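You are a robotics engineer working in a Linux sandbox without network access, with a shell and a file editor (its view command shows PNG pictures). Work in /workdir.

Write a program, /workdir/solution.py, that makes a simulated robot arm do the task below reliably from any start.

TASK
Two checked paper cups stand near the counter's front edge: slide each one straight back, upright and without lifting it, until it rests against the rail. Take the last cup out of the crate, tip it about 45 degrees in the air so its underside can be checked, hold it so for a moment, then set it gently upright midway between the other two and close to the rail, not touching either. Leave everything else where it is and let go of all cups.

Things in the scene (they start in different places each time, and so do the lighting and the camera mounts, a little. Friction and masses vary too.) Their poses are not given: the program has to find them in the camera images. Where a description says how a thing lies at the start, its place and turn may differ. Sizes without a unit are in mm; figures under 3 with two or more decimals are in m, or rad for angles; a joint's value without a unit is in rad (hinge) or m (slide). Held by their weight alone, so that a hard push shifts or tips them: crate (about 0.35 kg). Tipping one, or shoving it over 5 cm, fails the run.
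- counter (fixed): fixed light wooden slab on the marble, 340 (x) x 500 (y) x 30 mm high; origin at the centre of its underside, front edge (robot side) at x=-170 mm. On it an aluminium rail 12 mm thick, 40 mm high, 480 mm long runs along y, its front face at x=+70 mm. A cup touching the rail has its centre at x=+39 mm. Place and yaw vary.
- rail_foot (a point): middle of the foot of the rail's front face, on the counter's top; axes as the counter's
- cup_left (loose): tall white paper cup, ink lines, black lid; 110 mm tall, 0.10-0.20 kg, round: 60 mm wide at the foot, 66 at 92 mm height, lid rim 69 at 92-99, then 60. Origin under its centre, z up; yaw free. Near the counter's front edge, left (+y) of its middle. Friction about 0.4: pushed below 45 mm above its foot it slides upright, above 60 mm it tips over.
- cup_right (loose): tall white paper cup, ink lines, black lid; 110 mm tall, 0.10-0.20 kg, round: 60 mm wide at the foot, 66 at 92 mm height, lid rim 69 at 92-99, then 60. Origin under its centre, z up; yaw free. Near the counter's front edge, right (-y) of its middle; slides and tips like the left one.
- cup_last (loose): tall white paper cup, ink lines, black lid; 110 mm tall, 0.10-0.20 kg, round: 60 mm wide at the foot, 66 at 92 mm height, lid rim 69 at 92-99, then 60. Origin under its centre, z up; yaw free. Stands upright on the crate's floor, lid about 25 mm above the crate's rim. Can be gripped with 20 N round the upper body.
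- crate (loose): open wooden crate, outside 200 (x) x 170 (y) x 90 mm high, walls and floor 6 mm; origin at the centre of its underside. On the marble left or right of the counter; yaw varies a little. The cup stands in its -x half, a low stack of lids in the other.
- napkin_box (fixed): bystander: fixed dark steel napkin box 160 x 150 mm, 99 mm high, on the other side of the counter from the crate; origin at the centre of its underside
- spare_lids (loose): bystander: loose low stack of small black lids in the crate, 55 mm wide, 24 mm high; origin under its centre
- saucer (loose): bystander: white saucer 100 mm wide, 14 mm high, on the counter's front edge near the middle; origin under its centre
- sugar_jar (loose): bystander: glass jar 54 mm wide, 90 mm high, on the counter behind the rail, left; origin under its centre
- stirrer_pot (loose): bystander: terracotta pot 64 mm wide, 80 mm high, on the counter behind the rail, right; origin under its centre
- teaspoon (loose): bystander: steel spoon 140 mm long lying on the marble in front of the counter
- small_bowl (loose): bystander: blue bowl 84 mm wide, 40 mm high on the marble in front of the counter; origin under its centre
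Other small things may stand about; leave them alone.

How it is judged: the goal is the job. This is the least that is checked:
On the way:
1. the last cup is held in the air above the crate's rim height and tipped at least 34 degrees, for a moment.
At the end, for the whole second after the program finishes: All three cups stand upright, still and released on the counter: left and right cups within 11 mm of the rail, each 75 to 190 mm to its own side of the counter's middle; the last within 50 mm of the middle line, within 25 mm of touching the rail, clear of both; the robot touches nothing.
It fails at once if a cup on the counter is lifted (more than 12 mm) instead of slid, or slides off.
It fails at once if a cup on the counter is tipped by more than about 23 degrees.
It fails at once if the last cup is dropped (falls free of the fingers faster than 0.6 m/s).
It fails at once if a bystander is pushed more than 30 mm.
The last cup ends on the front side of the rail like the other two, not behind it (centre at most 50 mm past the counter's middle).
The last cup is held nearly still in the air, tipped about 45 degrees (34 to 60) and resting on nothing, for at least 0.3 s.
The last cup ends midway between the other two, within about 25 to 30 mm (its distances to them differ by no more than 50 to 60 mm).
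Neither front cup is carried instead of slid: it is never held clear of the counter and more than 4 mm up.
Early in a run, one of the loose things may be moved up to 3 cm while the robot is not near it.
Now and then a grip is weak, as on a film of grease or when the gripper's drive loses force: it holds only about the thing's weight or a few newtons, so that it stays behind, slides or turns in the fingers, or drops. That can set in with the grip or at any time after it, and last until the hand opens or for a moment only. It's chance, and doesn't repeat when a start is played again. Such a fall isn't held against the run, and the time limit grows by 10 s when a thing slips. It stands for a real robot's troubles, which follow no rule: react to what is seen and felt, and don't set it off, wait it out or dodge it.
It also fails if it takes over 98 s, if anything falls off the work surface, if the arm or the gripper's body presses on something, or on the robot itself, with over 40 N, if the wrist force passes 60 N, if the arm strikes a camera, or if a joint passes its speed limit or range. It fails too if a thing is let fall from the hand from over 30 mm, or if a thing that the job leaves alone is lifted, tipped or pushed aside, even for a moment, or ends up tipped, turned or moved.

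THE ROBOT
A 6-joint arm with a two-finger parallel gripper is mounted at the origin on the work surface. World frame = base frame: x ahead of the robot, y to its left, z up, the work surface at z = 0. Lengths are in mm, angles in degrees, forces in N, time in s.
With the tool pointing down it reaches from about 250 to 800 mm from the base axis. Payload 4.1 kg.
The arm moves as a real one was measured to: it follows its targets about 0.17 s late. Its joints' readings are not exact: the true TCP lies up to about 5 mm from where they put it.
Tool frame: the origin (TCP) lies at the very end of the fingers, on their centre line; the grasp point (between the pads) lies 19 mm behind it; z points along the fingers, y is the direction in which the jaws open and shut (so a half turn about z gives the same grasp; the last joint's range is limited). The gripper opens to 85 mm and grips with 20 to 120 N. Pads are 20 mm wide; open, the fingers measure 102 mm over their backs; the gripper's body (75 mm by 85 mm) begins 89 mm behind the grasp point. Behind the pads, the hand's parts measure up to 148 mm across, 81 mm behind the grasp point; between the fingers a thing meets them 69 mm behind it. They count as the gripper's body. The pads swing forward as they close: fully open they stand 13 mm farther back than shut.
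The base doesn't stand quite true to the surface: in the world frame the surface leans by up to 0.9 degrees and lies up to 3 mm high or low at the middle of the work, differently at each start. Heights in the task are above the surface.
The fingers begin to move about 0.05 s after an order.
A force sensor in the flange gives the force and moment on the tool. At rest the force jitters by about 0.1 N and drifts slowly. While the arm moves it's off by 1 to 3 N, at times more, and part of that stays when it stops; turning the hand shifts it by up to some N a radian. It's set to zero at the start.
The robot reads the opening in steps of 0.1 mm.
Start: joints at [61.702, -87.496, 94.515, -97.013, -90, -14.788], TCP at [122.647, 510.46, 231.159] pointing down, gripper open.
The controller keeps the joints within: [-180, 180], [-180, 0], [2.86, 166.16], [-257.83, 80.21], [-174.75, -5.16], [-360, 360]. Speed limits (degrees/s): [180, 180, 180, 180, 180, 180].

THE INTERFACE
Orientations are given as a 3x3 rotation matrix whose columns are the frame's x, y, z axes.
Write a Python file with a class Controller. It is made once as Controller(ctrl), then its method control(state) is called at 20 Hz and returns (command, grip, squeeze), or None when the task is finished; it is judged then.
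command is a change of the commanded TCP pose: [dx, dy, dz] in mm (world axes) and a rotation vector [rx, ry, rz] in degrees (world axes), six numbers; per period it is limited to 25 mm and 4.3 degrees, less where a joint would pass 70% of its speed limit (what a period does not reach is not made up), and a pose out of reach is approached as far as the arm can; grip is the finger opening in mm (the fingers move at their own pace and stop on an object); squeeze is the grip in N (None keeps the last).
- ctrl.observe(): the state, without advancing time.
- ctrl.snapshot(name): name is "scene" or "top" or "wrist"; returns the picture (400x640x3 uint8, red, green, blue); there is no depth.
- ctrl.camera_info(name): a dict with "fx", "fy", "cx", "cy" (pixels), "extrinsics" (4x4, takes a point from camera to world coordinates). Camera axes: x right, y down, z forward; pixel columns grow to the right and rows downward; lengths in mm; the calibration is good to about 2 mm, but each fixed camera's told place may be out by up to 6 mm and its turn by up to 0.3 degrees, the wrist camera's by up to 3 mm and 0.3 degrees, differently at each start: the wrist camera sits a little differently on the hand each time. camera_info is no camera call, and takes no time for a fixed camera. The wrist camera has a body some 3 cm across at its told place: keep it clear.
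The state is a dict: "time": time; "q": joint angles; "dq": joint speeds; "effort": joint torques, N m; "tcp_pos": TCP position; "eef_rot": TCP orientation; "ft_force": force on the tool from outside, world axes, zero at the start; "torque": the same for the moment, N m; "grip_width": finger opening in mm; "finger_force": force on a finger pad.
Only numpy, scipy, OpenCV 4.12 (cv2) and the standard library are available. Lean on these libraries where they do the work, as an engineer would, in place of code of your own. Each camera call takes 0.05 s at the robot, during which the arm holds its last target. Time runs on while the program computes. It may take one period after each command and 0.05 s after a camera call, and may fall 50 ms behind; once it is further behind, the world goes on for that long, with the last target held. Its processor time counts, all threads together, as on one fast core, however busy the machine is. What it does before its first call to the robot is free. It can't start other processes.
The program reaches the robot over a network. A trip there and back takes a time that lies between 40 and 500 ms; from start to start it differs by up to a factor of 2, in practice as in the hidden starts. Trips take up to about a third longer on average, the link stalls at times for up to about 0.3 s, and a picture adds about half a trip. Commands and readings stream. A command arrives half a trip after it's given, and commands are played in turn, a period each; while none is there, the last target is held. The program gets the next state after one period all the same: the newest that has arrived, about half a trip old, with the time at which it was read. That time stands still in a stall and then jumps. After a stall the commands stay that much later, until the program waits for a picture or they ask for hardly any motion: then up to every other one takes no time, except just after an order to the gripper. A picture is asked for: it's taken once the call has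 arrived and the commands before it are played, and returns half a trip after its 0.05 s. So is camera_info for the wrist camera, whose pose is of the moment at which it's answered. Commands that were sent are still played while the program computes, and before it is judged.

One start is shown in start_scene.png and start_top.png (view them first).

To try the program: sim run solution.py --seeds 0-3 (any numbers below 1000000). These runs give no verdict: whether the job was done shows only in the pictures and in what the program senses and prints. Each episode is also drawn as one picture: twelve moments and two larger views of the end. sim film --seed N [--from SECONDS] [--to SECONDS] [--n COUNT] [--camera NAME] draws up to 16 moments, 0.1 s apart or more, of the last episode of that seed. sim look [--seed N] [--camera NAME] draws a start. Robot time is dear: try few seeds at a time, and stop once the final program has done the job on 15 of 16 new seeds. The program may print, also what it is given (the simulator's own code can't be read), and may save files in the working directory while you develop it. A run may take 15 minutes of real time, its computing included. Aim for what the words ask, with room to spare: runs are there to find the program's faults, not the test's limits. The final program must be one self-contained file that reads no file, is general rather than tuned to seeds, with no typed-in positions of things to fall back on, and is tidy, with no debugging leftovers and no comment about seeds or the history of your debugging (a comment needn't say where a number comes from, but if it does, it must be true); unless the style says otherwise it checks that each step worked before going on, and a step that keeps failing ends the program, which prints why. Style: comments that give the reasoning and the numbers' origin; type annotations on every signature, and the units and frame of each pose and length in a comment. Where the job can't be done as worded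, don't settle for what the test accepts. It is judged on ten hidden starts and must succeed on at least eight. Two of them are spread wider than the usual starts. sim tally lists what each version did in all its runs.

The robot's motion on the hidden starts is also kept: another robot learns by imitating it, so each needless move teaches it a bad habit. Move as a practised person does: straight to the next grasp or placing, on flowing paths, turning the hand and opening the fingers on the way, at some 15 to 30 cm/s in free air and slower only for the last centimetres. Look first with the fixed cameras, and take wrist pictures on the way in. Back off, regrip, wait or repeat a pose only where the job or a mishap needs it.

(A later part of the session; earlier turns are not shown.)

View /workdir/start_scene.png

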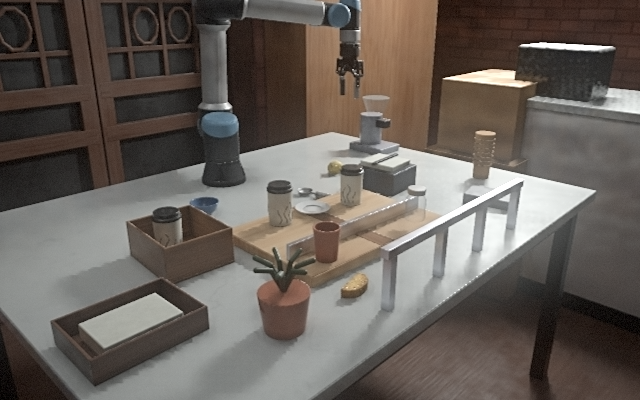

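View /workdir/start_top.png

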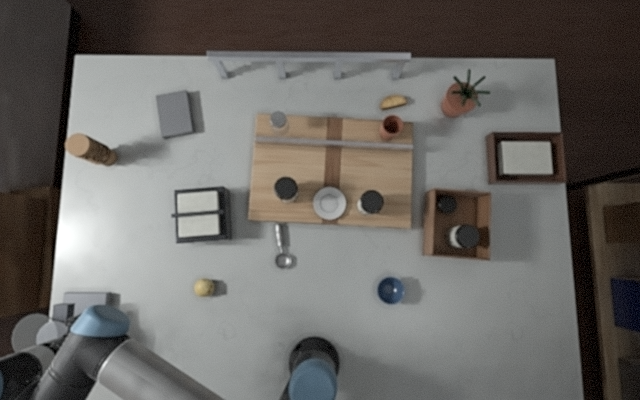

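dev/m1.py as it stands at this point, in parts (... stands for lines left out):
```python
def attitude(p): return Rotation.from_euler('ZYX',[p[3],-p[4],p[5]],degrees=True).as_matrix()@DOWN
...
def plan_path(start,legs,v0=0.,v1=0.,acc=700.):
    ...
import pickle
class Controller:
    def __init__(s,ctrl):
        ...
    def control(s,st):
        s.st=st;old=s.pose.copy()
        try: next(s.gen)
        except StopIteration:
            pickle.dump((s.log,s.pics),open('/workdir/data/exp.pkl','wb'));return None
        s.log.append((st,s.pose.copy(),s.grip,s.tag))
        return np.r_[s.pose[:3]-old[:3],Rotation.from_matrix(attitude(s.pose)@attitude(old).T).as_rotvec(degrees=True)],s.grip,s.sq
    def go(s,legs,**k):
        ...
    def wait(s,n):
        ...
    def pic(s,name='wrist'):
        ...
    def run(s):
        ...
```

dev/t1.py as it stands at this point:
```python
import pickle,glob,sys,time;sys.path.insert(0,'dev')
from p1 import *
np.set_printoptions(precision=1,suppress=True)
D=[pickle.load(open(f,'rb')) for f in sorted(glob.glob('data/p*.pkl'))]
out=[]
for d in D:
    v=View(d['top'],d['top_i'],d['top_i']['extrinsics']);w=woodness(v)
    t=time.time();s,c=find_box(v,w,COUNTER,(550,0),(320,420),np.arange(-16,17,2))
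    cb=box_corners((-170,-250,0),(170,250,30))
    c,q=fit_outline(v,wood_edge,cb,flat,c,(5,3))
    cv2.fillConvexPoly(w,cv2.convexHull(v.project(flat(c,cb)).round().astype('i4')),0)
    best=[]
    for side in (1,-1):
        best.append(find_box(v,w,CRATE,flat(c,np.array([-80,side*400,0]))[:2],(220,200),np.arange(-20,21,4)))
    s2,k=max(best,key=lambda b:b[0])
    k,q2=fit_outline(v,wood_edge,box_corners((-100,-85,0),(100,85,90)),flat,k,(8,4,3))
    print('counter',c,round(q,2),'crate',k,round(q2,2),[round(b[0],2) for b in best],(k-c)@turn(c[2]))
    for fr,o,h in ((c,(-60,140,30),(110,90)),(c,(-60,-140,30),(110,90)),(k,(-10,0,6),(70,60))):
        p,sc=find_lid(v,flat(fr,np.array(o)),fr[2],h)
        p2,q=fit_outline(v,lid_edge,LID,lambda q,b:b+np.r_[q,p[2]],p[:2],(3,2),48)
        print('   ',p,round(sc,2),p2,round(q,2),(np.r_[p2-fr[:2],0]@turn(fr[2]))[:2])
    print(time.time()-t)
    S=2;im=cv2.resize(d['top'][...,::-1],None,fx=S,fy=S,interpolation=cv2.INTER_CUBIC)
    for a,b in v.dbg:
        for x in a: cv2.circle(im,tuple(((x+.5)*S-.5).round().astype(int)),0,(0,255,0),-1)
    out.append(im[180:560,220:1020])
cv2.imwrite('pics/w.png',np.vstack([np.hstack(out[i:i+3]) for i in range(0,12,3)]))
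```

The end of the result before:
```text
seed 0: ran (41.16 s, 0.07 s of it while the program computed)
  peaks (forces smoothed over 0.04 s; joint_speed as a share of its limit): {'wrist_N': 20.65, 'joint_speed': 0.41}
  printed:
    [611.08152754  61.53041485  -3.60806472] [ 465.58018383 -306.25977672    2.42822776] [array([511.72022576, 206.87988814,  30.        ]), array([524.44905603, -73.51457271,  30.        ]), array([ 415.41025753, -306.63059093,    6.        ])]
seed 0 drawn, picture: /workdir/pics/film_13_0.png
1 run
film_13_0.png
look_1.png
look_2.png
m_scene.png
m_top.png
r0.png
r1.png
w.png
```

```bash
cd /workdir; cp data/exp.pkl data/exp0.pkl; python3 -c "import matplotlib" ; cat > dev/v.py <<'E'
import pickle,cv2,numpy as np,sys
np.set_printoptions(precision=2,suppress=True,linewidth=200)
log,pics=pickle.load(open('data/exp.pkl','rb'))
ims=[]
for tag,name,im,i,a,b,c in pics[1:]:
    im=im[...,::-1].copy();cv2.putText(im,tag,(5,20),0,.7,(0,255,0),2);ims.append(im)
    print(tag,name,a['time'],b['time'],c['time'],a['tcp_pos'],b['tcp_pos'],c['tcp_pos'])
while len(ims)%3: ims.append(ims[0]*0)
R=[np.hstack(ims[i:i+3]) for i in range(0,len(ims),3)]
cv2.imwrite('pics/w.png',np.vstack(R[:3]));cv2.imwrite('pics/w2.png',np.vstack(R[3:]))
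for j,(st,p,g,tag) in enumerate(log):
    if tag in('look0','stop0','stop1','close','setstop','open') and (tag!='look0' or j%2==0) or (tag[:5] in('creep','set') and (log[j+8][3]!=tag or j%4==0)) or (tag in('lift','tip','push0') and j%3==0):
        print(tag,round(st['time'],3),p[:3],st['tcp_pos']-p[:3],st['ft_force'],round(st['grip_width'],1),round(st['finger_force'],1))
E
python3 dev/v.py
```

View /workdir/pics/film_13_0.png

View /workdir/pics/w.png

View /workdir/pics/w2.png

```text
look0 wrist 2.7 2.9333 3.0583 [433.54 227.84 168.63] [449.27 213.04 165.37] [451.17 211.26 165.08]
look0 wrist 3.4583 3.6833 3.8167 [451.83 210.67 165.  ] [451.84 210.66 165.  ] [451.84 210.66 165.  ]
push0 wrist 6.8667 7.1 7.225 [611.25 200.6   55.98] [611.77 200.58  56.  ] [611.8  200.57  56.  ]
stop0 wrist 10.175 10.4167 10.5333 [622.62 200.11  55.62] [622.64 200.1   55.62] [622.64 200.1   55.62]
look1 wrist 12.3333 12.5667 12.6917 [468.47 -38.3  164.84] [465.13 -65.52 164.95] [464.7  -68.73 164.98]
look1 wrist 13.0917 13.3333 13.45 [464.56 -69.73 165.  ] [464.56 -69.73 165.  ] [464.56 -69.73 165.  ]
push1 wrist 16.2083 16.4 16.5667 [593.66 -77.88  55.94] [594.17 -77.91  55.96] [594.23 -77.9   55.97]
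stop1 wrist 19.9167 20.15 20.275 [607.14 -78.85  55.61] [607.16 -78.85  55.61] [607.15 -78.85  55.6 ]
lookc wrist 22.975 23.2083 23.3333 [ 415.44 -306.57  170.  ] [ 415.41 -306.62  170.  ] [ 415.41 -306.62  170.  ]
down wrist 24.875 25.125 25.2417 [ 415.37 -306.59   58.57] [ 415.4  -306.62   58.03] [ 415.41 -306.62   58.01]
close wrist 26.2417 26.475 26.6 [ 415.59 -306.84   58.4 ] [ 415.6  -306.84   58.4 ] [ 415.59 -306.84   58.4 ]
lift wrist 28.2917 28.55 28.675 [ 415.45 -306.67  198.54] [ 415.38 -306.59  199.82] [ 415.36 -306.57  199.87]
tip wrist 30.925 31.1583 31.2833 [ 538.73 -125.09  229.6 ] [ 539.15 -124.52  229.8 ] [ 539.17 -124.5   229.82]
tip scene 31.2833 31.5 31.5 [ 539.17 -124.5   229.82] [ 539.18 -124.49  229.82] [ 539.18 -124.49  229.82]
tip top 31.5 31.7333 31.7333 [ 539.18 -124.49  229.82] [ 539.18 -124.49  229.83] [ 539.18 -124.49  229.83]
over wrist 34.0333 34.2667 34.3833 [638.81  58.92 129.9 ] [638.89  59.06 129.86] [638.89  59.08 129.86]
setstop wrist 37.2333 37.4667 37.5917 [639.89  59.06  85.13] [639.91  59.07  85.14] [639.9   59.05  85.13]
open wrist 39.4417 39.675 39.8 [639.03  59.06 189.44] [638.98  59.07 189.96] [638.98  59.06 190.  ]
look0 0.0 [123.19 509.97 231.05] [-0.54  0.49  0.11] [0. 0. 0.] 85.4 0.0
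look0 0.35 [127.13 506.38 230.26] [-4.47  4.08  0.9 ] [0.12 0.28 0.04] 85.4 0.0
look0 0.45 [135.07 499.15 228.66] [-12.37  11.3    2.5 ] [0.14 0.07 0.02] 83.0 0.0
look0 0.55 [146.99 488.29 226.26] [-23.57  21.5    4.73] [-0.5   0.38 -0.62] 68.3 0.0
look0 0.65 [162.49 474.18 223.15] [-35.93  32.8    7.2 ] [-0.66  1.48  0.32] 53.3 0.0
look0 0.75 [178.58 459.52 219.91] [-45.43  41.56   9.15] [-1.38  0.2   0.9 ] 38.9 0.0
look0 0.85 [194.68 444.86 216.68] [-51.09  46.91  10.37] [ 0.55 -0.45  0.61] 38.0 0.0
look0 0.95 [210.78 430.2  213.44] [-53.45  49.24  10.94] [ 0.43 -0.83 -0.05] 38.0 0.0
look0 1.05 [226.88 415.53 210.21] [-54.23  50.07  11.16] [ 1.72 -0.15  0.92] 38.0 0.0
look0 1.15 [242.98 400.87 206.97] [-54.47  50.34  11.23] [ 3.08 -0.56  0.95] 38.0 0.0
look0 1.25 [259.07 386.21 203.74] [-54.56  50.44  11.24] [ 2.67 -0.97  1.38] 38.0 0.0
look0 1.35 [275.17 371.55 200.5 ] [-54.6   50.49  11.2 ] [ 3.15 -0.6   0.05] 38.0 0.0
look0 1.45 [291.27 356.89 197.27] [-54.61  50.51  11.18] [ 4.05 -2.91  1.68] 38.0 0.0
look0 1.55 [307.37 342.23 194.03] [-54.62  50.54  11.16] [ 4.58 -1.5   2.23] 38.0 0.0
look0 1.65 [323.47 327.57 190.8 ] [-54.64  50.57  11.12] [ 5.58 -1.73  3.16] 38.0 0.0
look0 1.75 [339.56 312.91 187.56] [-54.65  50.59  11.09] [ 5.64 -2.36  1.97] 38.0 0.0
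look0 1.85 [355.66 298.25 184.33] [-54.65  50.61  11.06] [ 6.85 -4.    2.3 ] 38.0 0.0
look0 1.95 [371.76 283.59 181.09] [-54.65  50.63  11.03] [ 7.84 -4.31  2.53] 38.0 0.0
look0 2.042 [387.86 268.93 177.86] [-55.98  51.86  11.29] [ 7.58 -4.79  2.99] 38.0 0.0
look0 2.15 [403.95 254.27 174.62] [-54.64  50.65  11.  ] [ 6.11 -4.9   3.06] 38.0 0.0
look0 2.25 [420.05 239.61 171.39] [-54.63  50.64  10.95] [ 7.37 -6.41  4.78] 38.0 0.0
look0 2.35 [433.96 226.94 168.59] [-52.43  48.64  10.53] [ 7.33 -7.13  3.68] 38.0 0.0
look0 2.45 [443.89 217.9  166.6 ] [-46.27  43.01   9.3 ] [ 6.99 -6.72  3.97] 38.0 0.0
look0 2.55 [449.84 212.47 165.4 ] [-36.38  33.94   7.3 ] [ 7.37 -8.53  4.42] 38.0 0.0
look0 2.642 [451.84 210.66 165.  ] [-25.33  23.72   5.04] [ 7.67 -9.1   4.41] 38.0 0.0
look0 3.108 [451.84 210.66 165.  ] [-0.39  0.34  0.03] [ 7.88 -9.29  5.  ] 38.0 0.0
look0 3.2 [451.84 210.66 165.  ] [-0.14  0.12  0.01] [  7.34 -10.1    5.03] 38.0 0.0
look0 3.308 [451.84 210.66 165.  ] [-0.04  0.04  0.  ] [ 7.51 -9.93  4.84] 38.0 0.0
look0 3.408 [451.84 210.66 165.  ] [-0.02  0.02  0.  ] [  7.19 -10.11   4.98] 38.0 0.0
push0 3.458 [451.82 210.66 164.07] [0.01 0.01 0.93] [ 7.31 -9.78  5.25] 38.0 0.0
push0 3.967 [451.59 210.67 151.16] [ 0.25 -0.02 13.85] [ 7.36 -9.92  4.95] 38.0 0.0
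push0 4.117 [451.18 210.7  128.88] [ 0.71  0.   34.7 ] [  7.67 -10.41   5.73] 38.0 0.0
push0 4.258 [450.77 210.72 106.52] [ 1.12  0.05 48.04] [  7.95 -10.84   6.42] 38.0 0.0
push0 4.417 [450.36 210.75  84.15] [ 1.27  0.05 50.29] [ 6.67 -9.46  5.66] 38.0 0.0
push0 4.567 [452.3  210.63  64.2 ] [-1.02  0.2  48.4 ] [ 7.98 -9.83  4.93] 38.0 0.0
push0 4.717 [462.95 209.96  56.58] [-12.05   0.91  33.75] [  7.11 -10.45   5.53] 38.0 0.0
push0 4.867 [472.5  209.35  56.  ] [-19.95   1.34  14.38] [  7.02 -10.51   5.01] 38.0 0.0
push0 5.017 [481.43 208.79  56.  ] [-21.07   1.35   3.72] [  7.35 -10.42   4.73] 38.0 0.0
push0 5.167 [494.93 207.94  56.  ] [-25.16   1.6    0.71] [  6.48 -11.32   4.65] 38.0 0.0
push0 5.317 [509.82 207.    56.  ] [-30.74   1.98   0.12] [  6.44 -10.02   4.61] 38.0 0.3
push0 5.467 [524.7  206.06  56.  ] [-33.32   2.18   0.07] [ 5.88 -9.87  5.61] 38.0 0.3
push0 5.617 [539.59 205.12  56.  ] [-33.88   2.22   0.05] [ 5.93 -9.56  5.84] 38.0 0.3
push0 5.767 [554.47 204.18  56.  ] [-33.98   2.22   0.05] [  6.82 -10.29   5.47] 38.0 0.3
push0 5.917 [569.35 203.25  56.  ] [-34.     2.22   0.04] [  7.04 -10.51   5.85] 38.0 0.3
push0 6.067 [584.24 202.31  56.  ] [-34.     2.22   0.03] [ 6.61 -9.33  5.81] 38.0 0.3
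push0 6.217 [599.12 201.37  56.  ] [-34.     2.21   0.03] [  6.38 -11.28   5.67] 38.0 0.3
push0 6.367 [610.91 200.63  56.  ] [-30.9    2.01   0.02] [  6.27 -10.38   5.21] 38.0 0.3
push0 6.517 [611.83 200.57  56.  ] [-16.96   1.14   0.02] [  5.75 -10.65   4.78] 38.0 0.3
push0 6.667 [611.83 200.57  56.  ] [-5.06  0.31  0.01] [  7.77 -10.03   5.14] 38.0 0.2
push0 6.817 [611.83 200.57  56.  ] [-1.03  0.05 -0.03] [ 6.57 -9.92  5.17] 38.0 0.3
push0 7.325 [611.83 200.57  56.  ] [-0.02  0.   -0.  ] [ 6.43 -9.72  5.57] 38.0 0.3
creep0 7.525 [612.83 200.5   56.  ] [-1.02  0.07  0.01] [ 6.25 -9.89  5.36] 38.0 0.3
creep0 7.725 [613.83 200.44  56.  ] [-1.64  0.12 -0.01] [ 6.12 -9.78  5.33] 38.0 0.3
creep0 7.925 [614.83 200.38  56.  ] [-1.73  0.14 -0.  ] [ 6.6  -9.53  5.65] 38.0 0.3
creep0 8.125 [615.82 200.32  56.  ] [-1.73  0.12 -0.  ] [ 6.5  -9.69  5.57] 38.0 0.3
creep0 8.325 [616.82 200.25  56.  ] [-1.73  0.13  0.  ] [  6.43 -10.52   5.83] 38.0 0.3
creep0 8.525 [617.82 200.19  56.  ] [-1.73  0.13  0.01] [ 6.26 -9.85  5.61] 38.0 0.3
creep0 8.725 [618.82 200.13  56.  ] [-1.73  0.13 -0.  ] [ 6.71 -9.93  5.65] 38.0 0.3
creep0 8.925 [619.82 200.06  56.  ] [-1.74  0.13 -0.01] [  6.36 -10.01   5.87] 38.0 0.3
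creep0 9.125 [620.81 200.    56.  ] [-1.74  0.13 -0.  ] [ 6.3  -9.99  5.86] 38.0 0.3
creep0 9.275 [621.56 199.95  56.  ] [-1.74  0.12 -0.01] [ 6.34 -9.86  6.03] 38.0 0.3
creep0 9.325 [621.81 199.94  56.  ] [-1.73  0.12 -0.  ] [ 6.42 -9.91  5.72] 38.0 0.3
creep0 9.375 [622.06 199.92  56.  ] [-1.73  0.12  0.  ] [ 6.7  -9.89  5.71] 38.0 0.3
creep0 9.417 [622.31 199.91  56.  ] [-1.78  0.13 -0.01] [  6.48 -10.05   5.5 ] 38.0 0.3
creep0 9.45 [622.56 199.89  56.  ] [-1.86  0.13  0.  ] [ 6.44 -9.99  5.51] 38.0 0.3
creep0 9.525 [622.81 199.87  56.  ] [-1.76  0.14 -0.02] [  5.84 -10.03   5.57] 38.0 0.6
creep0 9.575 [623.06 199.86  56.  ] [-1.8   0.15 -0.06] [  4.88 -10.06   5.89] 38.0 0.8
creep0 9.625 [623.31 199.84  56.  ] [-1.85  0.16 -0.1 ] [ 4.34 -9.96  6.55] 38.0 1.2
stop0 9.675 [623.31 199.84  56.  ] [-1.7   0.16 -0.13] [  2.82 -10.47   6.8 ] 38.0 1.5
stop0 9.717 [623.31 199.84  56.  ] [-1.58  0.17 -0.16] [  2.03 -10.18   6.79] 38.0 1.8
stop0 9.775 [623.31 199.84  56.  ] [-1.39  0.18 -0.19] [  0.59 -10.13   7.65] 38.0 2.4
stop0 9.825 [623.31 199.84  56.  ] [-1.24  0.2  -0.24] [ -0.21 -10.35   7.79] 38.0 2.9
stop0 9.875 [623.31 199.84  56.  ] [-1.07  0.2  -0.28] [-2.44 -9.99  8.86] 38.0 3.6
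stop0 9.925 [623.31 199.84  56.  ] [-0.92  0.23 -0.33] [-3.59 -9.94  9.55] 38.0 4.3
stop0 9.975 [623.31 199.84  56.  ] [-0.82  0.25 -0.35] [ -5.54 -10.04  10.43] 38.0 4.7
stop0 10.025 [623.31 199.84  56.  ] [-0.75  0.26 -0.37] [ -6.12 -10.01  10.22] 38.0 4.9
stop0 10.075 [623.31 199.84  56.  ] [-0.72  0.27 -0.38] [ -6.84 -10.1   11.17] 38.0 5.1
stop0 10.125 [623.31 199.84  56.  ] [-0.7   0.27 -0.38] [-6.83 -9.87 10.93] 38.0 5.2
creep1 16.758 [594.77 -77.95  56.  ] [-0.54  0.04 -0.03] [ 6.38 -9.67  5.42] 38.0 0.3
creep1 16.967 [595.77 -78.01  56.  ] [-1.46  0.1  -0.03] [  6.18 -10.1    5.3 ] 38.0 0.2
creep1 17.167 [596.77 -78.07  56.  ] [-1.72  0.1  -0.04] [ 6.41 -9.96  5.72] 38.0 0.3
creep1 17.367 [597.77 -78.14  56.  ] [-1.75  0.12 -0.04] [  6.45 -10.12   5.17] 38.0 0.3
creep1 17.567 [598.76 -78.2   56.  ] [-1.75  0.1  -0.03] [ 6.27 -9.95  4.4 ] 38.0 0.3
creep1 17.767 [599.76 -78.26  56.  ] [-1.74  0.11 -0.02] [  5.95 -10.05   4.92] 38.0 0.3
creep1 17.967 [600.76 -78.33  56.  ] [-1.75  0.11 -0.03] [ 6.37 -9.94  5.29] 38.0 0.3
creep1 18.167 [601.76 -78.39  56.  ] [-1.75  0.11 -0.04] [ 6.77 -9.65  5.19] 38.0 0.3
creep1 18.367 [602.76 -78.45  56.  ] [-1.75  0.11 -0.04] [  6.47 -10.33   5.43] 38.0 0.3
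creep1 18.567 [603.75 -78.52  56.  ] [-1.75  0.11 -0.03] [ 6.53 -9.92  5.69] 38.0 0.3
creep1 18.767 [604.75 -78.58  56.  ] [-1.75  0.11 -0.03] [  6.3  -10.     5.24] 38.0 0.3
creep1 18.967 [605.75 -78.64  56.  ] [-1.74  0.11 -0.03] [ 6.49 -9.89  5.16] 38.0 0.3
creep1 19.017 [606.   -78.66  56.  ] [-1.75  0.11 -0.04] [  6.71 -10.46   5.13] 38.0 0.2
creep1 19.067 [606.25 -78.67  56.  ] [-1.75  0.11 -0.03] [  6.61 -10.26   5.11] 38.0 0.2
creep1 19.117 [606.5  -78.69  56.  ] [-1.75  0.11 -0.04] [  6.84 -10.     5.54] 38.0 0.2
creep1 19.167 [606.75 -78.7   56.  ] [-1.75  0.11 -0.04] [ 6.98 -9.87  5.29] 38.0 0.2
creep1 19.217 [607.   -78.72  56.  ] [-1.75  0.1  -0.04] [ 6.42 -9.63  5.4 ] 38.0 0.4
creep1 19.267 [607.25 -78.74  56.  ] [-1.77  0.12 -0.06] [ 5.57 -9.77  5.36] 38.0 0.6
creep1 19.317 [607.5  -78.75  56.  ] [-1.81  0.12 -0.09] [ 4.83 -9.78  5.47] 38.0 0.8
creep1 19.367 [607.75 -78.77  56.  ] [-1.86  0.12 -0.14] [ 3.53 -9.89  5.69] 38.0 1.2
stop1 19.417 [607.75 -78.77  56.  ] [-1.66  0.11 -0.18] [ 2.52 -9.76  6.63] 38.0 1.7
stop1 19.467 [607.75 -78.77  56.  ] [-1.46  0.08 -0.21] [ 0.92 -9.61  7.04] 38.0 2.2
stop1 19.517 [607.75 -78.77  56.  ] [-1.27  0.05 -0.26] [ 0.07 -9.49  7.9 ] 38.0 2.8
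stop1 19.567 [607.75 -78.77  56.  ] [-1.08  0.01 -0.3 ] [-1.83 -9.58  8.87] 38.0 3.5
stop1 19.617 [607.75 -78.77  56.  ] [-0.91 -0.02 -0.34] [-2.91 -9.22  9.44] 38.0 4.2
stop1 19.667 [607.75 -78.77  56.  ] [-0.78 -0.06 -0.36] [-5.13 -8.83 10.11] 38.0 4.7
stop1 19.717 [607.75 -78.77  56.  ] [-0.71 -0.08 -0.38] [-6.07 -9.05 11.13] 38.0 5.0
stop1 19.767 [607.75 -78.77  56.  ] [-0.66 -0.08 -0.39] [-6.26 -8.98 11.11] 38.0 5.2
stop1 19.817 [607.75 -78.77  56.  ] [-0.63 -0.08 -0.39] [-6.84 -9.11 11.43] 38.0 5.3
stop1 19.867 [607.75 -78.77  56.  ] [-0.61 -0.09 -0.39] [-6.94 -9.29 11.45] 38.0 5.4
close 24.875 [ 415.41 -306.63   58.  ] [-0.04  0.04  0.57] [ 8.01 -8.75  0.04] 85.0 0.0
close 25.292 [ 415.41 -306.63   58.  ] [-0.01  0.01 -0.  ] [ 8.3  -8.96  0.37] 85.0 0.0
close 25.342 [ 415.41 -306.63   58.  ] [-0. -0.  0.] [ 8.14 -8.79  0.09] 85.0 0.0
close 25.392 [ 415.41 -306.63   58.  ] [-0.  0. -0.] [ 8.16 -9.    0.03] 85.0 0.0
close 25.433 [ 415.41 -306.63   58.  ] [-0.  0. -0.] [ 8.23 -8.93  0.14] 83.6 0.0
close 25.492 [ 415.41 -306.63   58.  ] [0.01 0.05 0.  ] [ 8.27 -8.54  0.11] 75.4 0.2
close 25.542 [ 415.41 -306.63   58.  ] [0.01 0.03 0.01] [ 6.04 -9.43 12.84] 67.9 10.0
close 25.592 [ 415.41 -306.63   58.  ] [ 0.19 -0.21  0.4 ] [ 7.4  -8.04  6.39] 67.3 20.8
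close 25.642 [ 415.41 -306.63   58.  ] [ 0.18 -0.2   0.4 ] [ 7.28 -8.06  6.09] 67.3 20.8
close 25.692 [ 415.41 -306.63   58.  ] [ 0.19 -0.21  0.4 ] [ 7.36 -8.23  6.42] 67.3 20.8
close 25.742 [ 415.41 -306.63   58.  ] [ 0.18 -0.21  0.41] [ 7.68 -8.2   6.3 ] 67.3 20.8
close 25.783 [ 415.41 -306.63   58.  ] [ 0.17 -0.21  0.39] [ 7.62 -8.11  6.24] 67.3 20.8
close 25.842 [ 415.41 -306.63   58.  ] [ 0.19 -0.21  0.4 ] [ 7.23 -8.26  6.33] 67.3 20.8
close 25.892 [ 415.41 -306.63   58.  ] [ 0.18 -0.21  0.4 ] [ 7.48 -8.17  6.24] 67.3 20.8
close 25.942 [ 415.41 -306.63   58.  ] [ 0.19 -0.21  0.4 ] [ 7.43 -8.44  6.03] 67.3 20.8
close 25.992 [ 415.41 -306.63   58.  ] [ 0.18 -0.21  0.4 ] [ 7.39 -8.45  5.99] 67.3 20.8
close 26.042 [ 415.41 -306.63   58.  ] [ 0.19 -0.21  0.41] [ 7.34 -8.44  6.41] 67.3 20.8
close 26.092 [ 415.41 -306.63   58.  ] [ 0.18 -0.21  0.4 ] [ 7.36 -8.5   6.12] 67.3 20.8
close 26.142 [ 415.41 -306.63   58.  ] [ 0.18 -0.21  0.4 ] [ 7.39 -8.34  6.1 ] 67.3 20.8
close 26.192 [ 415.41 -306.63   58.  ] [ 0.18 -0.21  0.4 ] [ 7.22 -8.19  6.04] 67.3 20.8
lift 26.7 [ 415.41 -306.63   65.38] [ 0.18 -0.21 -6.97] [ 7.48 -8.23  6.18] 67.3 20.8
lift 26.85 [ 415.41 -306.63   85.46] [  0.08  -0.1  -26.86] [ 7.69 -9.28 -1.18] 67.2 22.8
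lift 26.917 [ 415.41 -306.63  107.23] [ -0.12   0.15 -47.54] [ 8.16 -8.79 -2.27] 67.2 22.8
lift 27.15 [ 415.41 -306.63  129.  ] [  0.1   -0.11 -50.58] [ 8.6  -9.49 -0.51] 67.2 22.8
lift 27.3 [ 415.41 -306.63  150.77] [ -0.09   0.11 -65.51] [ 8.71 -9.15 -3.57] 67.2 22.8
lift 27.45 [ 415.41 -306.63  172.54] [ -0.05   0.06 -72.44] [ 8.33 -8.89 -1.28] 67.2 22.8
lift 27.6 [ 415.41 -306.63  192.62] [  0.08  -0.1  -72.07] [ 8.05 -8.57 -1.3 ] 67.2 22.8
lift 27.75 [ 415.41 -306.63  200.  ] [  0.12  -0.14 -57.91] [ 7.9  -9.09 -0.84] 67.2 22.8
lift 27.9 [ 415.41 -306.63  200.  ] [  0.12  -0.15 -36.2 ] [ 8.96 -9.86 -1.81] 67.2 22.8
lift 28.05 [ 415.41 -306.63  200.  ] [  0.16  -0.2  -15.71] [ 8.33 -8.86 -0.29] 67.2 22.8
lift 28.2 [ 415.41 -306.63  200.  ] [ 0.12 -0.13 -3.87] [ 7.84 -8.94 -1.53] 67.2 22.8
tip 28.725 [ 416.88 -304.47  200.36] [-1.51 -2.1  -0.48] [ 8.44 -8.93 -1.44] 67.2 22.8
tip 28.875 [ 424.54 -293.21  202.21] [ -9.11 -13.28  -2.32] [ 8.41 -9.12 -1.67] 67.2 22.8
tip 29.025 [ 437.02 -274.85  205.24] [-20.28 -29.71  -5.12] [ 8.18 -8.91 -1.07] 67.2 22.8
tip 29.175 [ 449.75 -256.14  208.32] [-26.78 -39.5   -6.77] [  8.26 -10.85  -1.6 ] 67.2 22.8
tip 29.325 [ 462.47 -237.42  211.4 ] [-28.61 -42.25  -7.34] [  8.69 -10.37  -0.19] 67.2 22.8
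tip 29.475 [ 475.2  -218.71  214.49] [-28.98 -42.76  -7.51] [ 8.41 -9.14 -1.73] 67.2 22.8
tip 29.625 [ 487.92 -199.99  217.57] [-29.08 -42.88  -7.58] [ 7.32 -8.68 -2.93] 67.2 22.8
tip 29.767 [ 500.65 -181.28  220.65] [-29.85 -44.    -7.82] [ 7.72 -9.13 -1.14] 67.2 22.8
tip 29.925 [ 513.38 -162.56  223.74] [-29.24 -43.01  -7.64] [ 9.04 -9.57 -2.52] 67.2 22.8
tip 30.075 [ 526.1  -143.85  226.82] [-29.33 -43.06  -7.64] [  8.35 -10.55  -1.09] 67.2 22.8
tip 30.15 [ 535.94 -129.38  229.2 ] [-32.82 -48.21  -8.47] [  7.   -10.89  -0.96] 67.2 22.8
tip 30.375 [ 539.23 -124.54  230.  ] [-18.26 -26.63  -5.04] [ 9.29 -8.99 -2.57] 67.2 22.8
tip 30.525 [ 539.23 -124.54  230.  ] [-13.02 -18.99  -3.41] [  7.69 -12.18  -1.02] 67.2 22.8
tip 30.675 [ 539.23 -124.54  230.  ] [-5.95 -8.59 -1.68] [  7.9  -10.88  -1.07] 67.2 22.8
tip 30.825 [ 539.23 -124.54  230.  ] [-1.46 -1.92 -0.63] [  8.46 -10.64  -1.08] 67.2 22.8
set 34.533 [638.98  59.06 119.53] [-0.08  0.02 10.34] [  7.98 -10.61  -1.01] 67.2 22.8
set 34.733 [638.98  59.06 104.47] [ 0.04  0.01 22.6 ] [  8.48 -10.35  -0.16] 67.2 22.8
set 34.933 [638.98  59.06  94.  ] [-0.    0.02 20.75] [ 8.37 -9.55 -1.44] 67.2 22.8
set 35.133 [638.98  59.06  94.  ] [-0.1   0.01  6.49] [  9.02 -10.67  -1.36] 67.2 22.8
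set 35.333 [638.98  59.06  94.  ] [-0.15  0.02  0.59] [  8.01 -10.1   -0.96] 67.2 22.8
set 35.533 [638.98  59.06  92.4 ] [-0.1   0.02  1.53] [  8.22 -10.5   -0.95] 67.2 22.8
set 35.733 [638.98  59.06  90.8 ] [-0.08  0.02  2.46] [  8.26 -10.17  -0.55] 67.2 22.8
set 35.933 [638.98  59.06  89.2 ] [-0.09  0.02  2.58] [  7.76 -10.14  -0.74] 67.2 22.8
set 36.133 [638.98  59.06  87.6 ] [-0.09  0.02  2.6 ] [  8.14 -10.2   -0.59] 67.2 22.8
set 36.333 [638.98  59.06  86.  ] [-0.09  0.02  2.61] [ 8.33 -9.94 -0.89] 67.2 22.8
set 36.383 [638.98  59.06  85.6 ] [-0.1   0.01  2.59] [  8.1  -10.09  -1.31] 67.2 22.8
set 36.433 [638.98  59.06  85.2 ] [-0.09  0.02  2.6 ] [  8.21 -10.    -1.1 ] 67.2 22.8
set 36.483 [638.98  59.06  84.8 ] [-0.09  0.01  2.6 ] [  8.42 -10.02  -1.07] 67.2 22.8
set 36.533 [638.98  59.06  84.4 ] [-0.09  0.02  2.6 ] [  8.9  -10.    -1.05] 67.2 22.8
set 36.583 [638.98  59.06  84.  ] [-0.1   0.02  2.6 ] [ 8.33 -9.92 -0.59] 67.2 22.8
set 36.625 [638.98  59.06  83.6 ] [-0.09  0.02  2.67] [ 7.89 -9.9  -1.18] 67.2 22.8
set 36.683 [638.98  59.06  83.2 ] [-0.09  0.01  2.6 ] [  8.03 -10.02  -1.12] 67.2 22.8
setstop 36.725 [638.98  59.06  83.2 ] [-0.02  0.02  2.33] [ 8.49 -9.7   2.41] 67.2 23.1
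setstop 36.783 [638.98  59.06  83.2 ] [0.24 0.02 2.22] [ 8.11 -9.25  5.96] 67.2 23.4
setstop 36.833 [638.98  59.06  83.2 ] [0.41 0.03 2.13] [ 7.35 -8.86  9.74] 67.2 23.6
setstop 36.883 [638.98  59.06  83.2 ] [0.56 0.02 2.05] [ 6.36 -8.46 13.29] 67.2 23.9
setstop 36.925 [638.98  59.06  83.2 ] [0.67 0.02 1.99] [ 5.54 -8.5  16.04] 67.2 24.1
setstop 36.983 [638.98  59.06  83.2 ] [0.77 0.02 1.95] [ 4.82 -8.26 18.61] 67.2 24.3
setstop 37.033 [638.98  59.06  83.2 ] [0.84 0.01 1.94] [ 4.4  -8.73 18.98] 67.2 24.4
setstop 37.083 [638.98  59.06  83.2 ] [0.87 0.01 1.94] [ 3.77 -8.7  19.67] 67.2 24.4
setstop 37.133 [638.98  59.06  83.2 ] [0.89 0.01 1.93] [ 3.99 -8.67 19.89] 67.2 24.5
setstop 37.183 [638.98  59.06  83.2 ] [ 0.91 -0.    1.94] [ 3.82 -8.56 20.28] 67.2 24.5
open 37.233 [638.98  59.06  83.2 ] [0.91 0.   1.93] [ 3.75 -8.46 20.51] 67.2 24.5
open 37.642 [638.98  59.06  83.2 ] [0.93 0.   1.94] [ 3.92 -8.83 20.44] 67.2 24.5
open 37.692 [638.98  59.06  83.2 ] [0.92 0.   1.93] [ 3.84 -8.74 20.37] 67.2 24.5
open 37.742 [638.98  59.06  83.2 ] [ 0.92 -0.01  1.93] [ 3.54 -8.81 20.57] 67.2 24.5
open 37.792 [638.98  59.06  83.2 ] [0.62 0.   1.42] [ 8.01 -9.88  0.06] 70.7 0.0
open 37.842 [638.98  59.06  83.2 ] [0.08 0.02 0.42] [ 8.28 -9.78  0.3 ] 78.1 0.0
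open 37.892 [638.98  59.06  83.2 ] [-0.    0.02  0.12] [ 8.57 -9.88  0.57] 84.4 0.0
open 37.942 [638.98  59.06  83.2 ] [-0.01  0.    0.04] [ 8.29 -9.81  0.61] 85.0 0.0
open 37.992 [638.98  59.06  83.2 ] [-0.    0.01  0.02] [ 8.44 -9.8   0.19] 85.0 0.0
open 38.042 [638.98  59.06  83.2 ] [-0.01  0.01  0.  ] [ 8.27 -9.71  0.31] 85.0 0.0
open 38.083 [638.98  59.06  84.11] [-0.01  0.   -0.92] [ 8.19 -9.74  0.27] 85.0 0.0
open 38.142 [638.98  59.06  86.54] [-0.01  0.01 -3.34] [ 8.17 -9.89  0.17] 85.0 0.0
open 38.192 [638.98  59.06  90.7 ] [-0.01  0.01 -7.51] [  8.49 -10.04   0.14] 85.0 0.0
open 38.242 [638.98  59.06  96.51] [ -0.     0.   -13.32] [  8.42 -10.03   0.35] 85.0 0.0
open 38.292 [638.98  59.06 103.69] [ -0.01   0.01 -20.46] [ 8.43 -9.49  0.09] 85.0 0.0
open 38.342 [638.98  59.06 111.  ] [ -0.07   0.01 -27.52] [  8.49 -10.07   0.21] 85.0 0.0
open 38.392 [638.98  59.06 118.32] [ -0.11   0.01 -33.94] [  8.41 -10.17  -0.16] 85.0 0.0
open 38.442 [638.98  59.06 125.63] [ -0.15   0.02 -39.35] [  8.77 -10.4   -0.41] 85.0 0.0
open 38.492 [638.98  59.06 132.94] [ -0.16   0.01 -43.47] [ 8.27 -9.79 -0.48] 85.0 0.0
open 38.542 [638.98  59.06 140.26] [ -0.14   0.   -46.25] [  8.4  -10.34  -0.68] 85.0 0.0
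open 38.592 [638.98  59.06 147.57] [ -0.06  -0.   -47.92] [  7.95 -10.25  -1.08] 85.0 0.0
open 38.642 [638.98  59.06 154.88] [  0.03  -0.   -48.89] [ 8.09 -9.15 -0.8 ] 85.0 0.0
open 38.692 [638.98  59.06 162.2 ] [  0.1   -0.01 -49.43] [  8.91 -10.45  -1.17] 85.0 0.0
open 38.742 [638.98  59.06 169.51] [  0.14  -0.01 -49.74] [ 8.22 -9.39 -0.45] 85.0 0.0
open 38.792 [638.98  59.06 176.69] [  0.18  -0.01 -49.77] [  9.26 -10.38  -0.02] 85.0 0.0
open 38.842 [638.98  59.06 182.5 ] [  0.2   -0.02 -48.37] [  8.08 -10.08  -0.03] 85.0 0.0
open 38.892 [638.98  59.06 186.66] [  0.21  -0.02 -45.26] [  8.17 -10.57   0.2 ] 85.0 0.0
open 38.942 [638.98  59.06 189.09] [  0.23  -0.01 -40.4 ] [ 9.15 -9.53 -0.71] 85.0 0.0
open 38.992 [638.98  59.06 190.  ] [  0.23  -0.02 -34.03] [ 8.15 -9.31  0.11] 85.0 0.0
open 39.042 [638.98  59.06 190.  ] [  0.25  -0.03 -26.8 ] [ 8.43 -9.55 -0.64] 85.0 0.0
open 39.092 [638.98  59.06 190.  ] [  0.27  -0.02 -19.93] [ 8.33 -9.01  0.03] 85.0 0.0
open 39.142 [638.98  59.06 190.  ] [  0.3   -0.03 -13.87] [ 8.06 -9.71  0.07] 85.0 0.0
open 39.192 [638.98  59.06 190.  ] [ 0.29 -0.03 -8.97] [ 7.65 -9.67 -0.33] 85.0 0.0
open 39.242 [638.98  59.06 190.  ] [ 0.26 -0.02 -5.41] [ 7.55 -9.68  0.35] 85.0 0.0
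open 39.292 [638.98  59.06 190.  ] [ 0.22 -0.01 -3.11] [  8.26 -10.21   0.13] 85.0 0.0
open 39.342 [638.98  59.06 190.  ] [ 0.15 -0.01 -1.77] [ 8.25 -9.48  0.16] 85.0 0.0
open 39.392 [638.98  59.06 190.  ] [ 0.09 -0.01 -0.99] [ 8.28 -9.47  0.1 ] 85.0 0.0
Traceback (most recent call last):
  File "<string>", line 1, in <module>
    import matplotlib
ModuleNotFoundError: No module named 'matplotlib'
```

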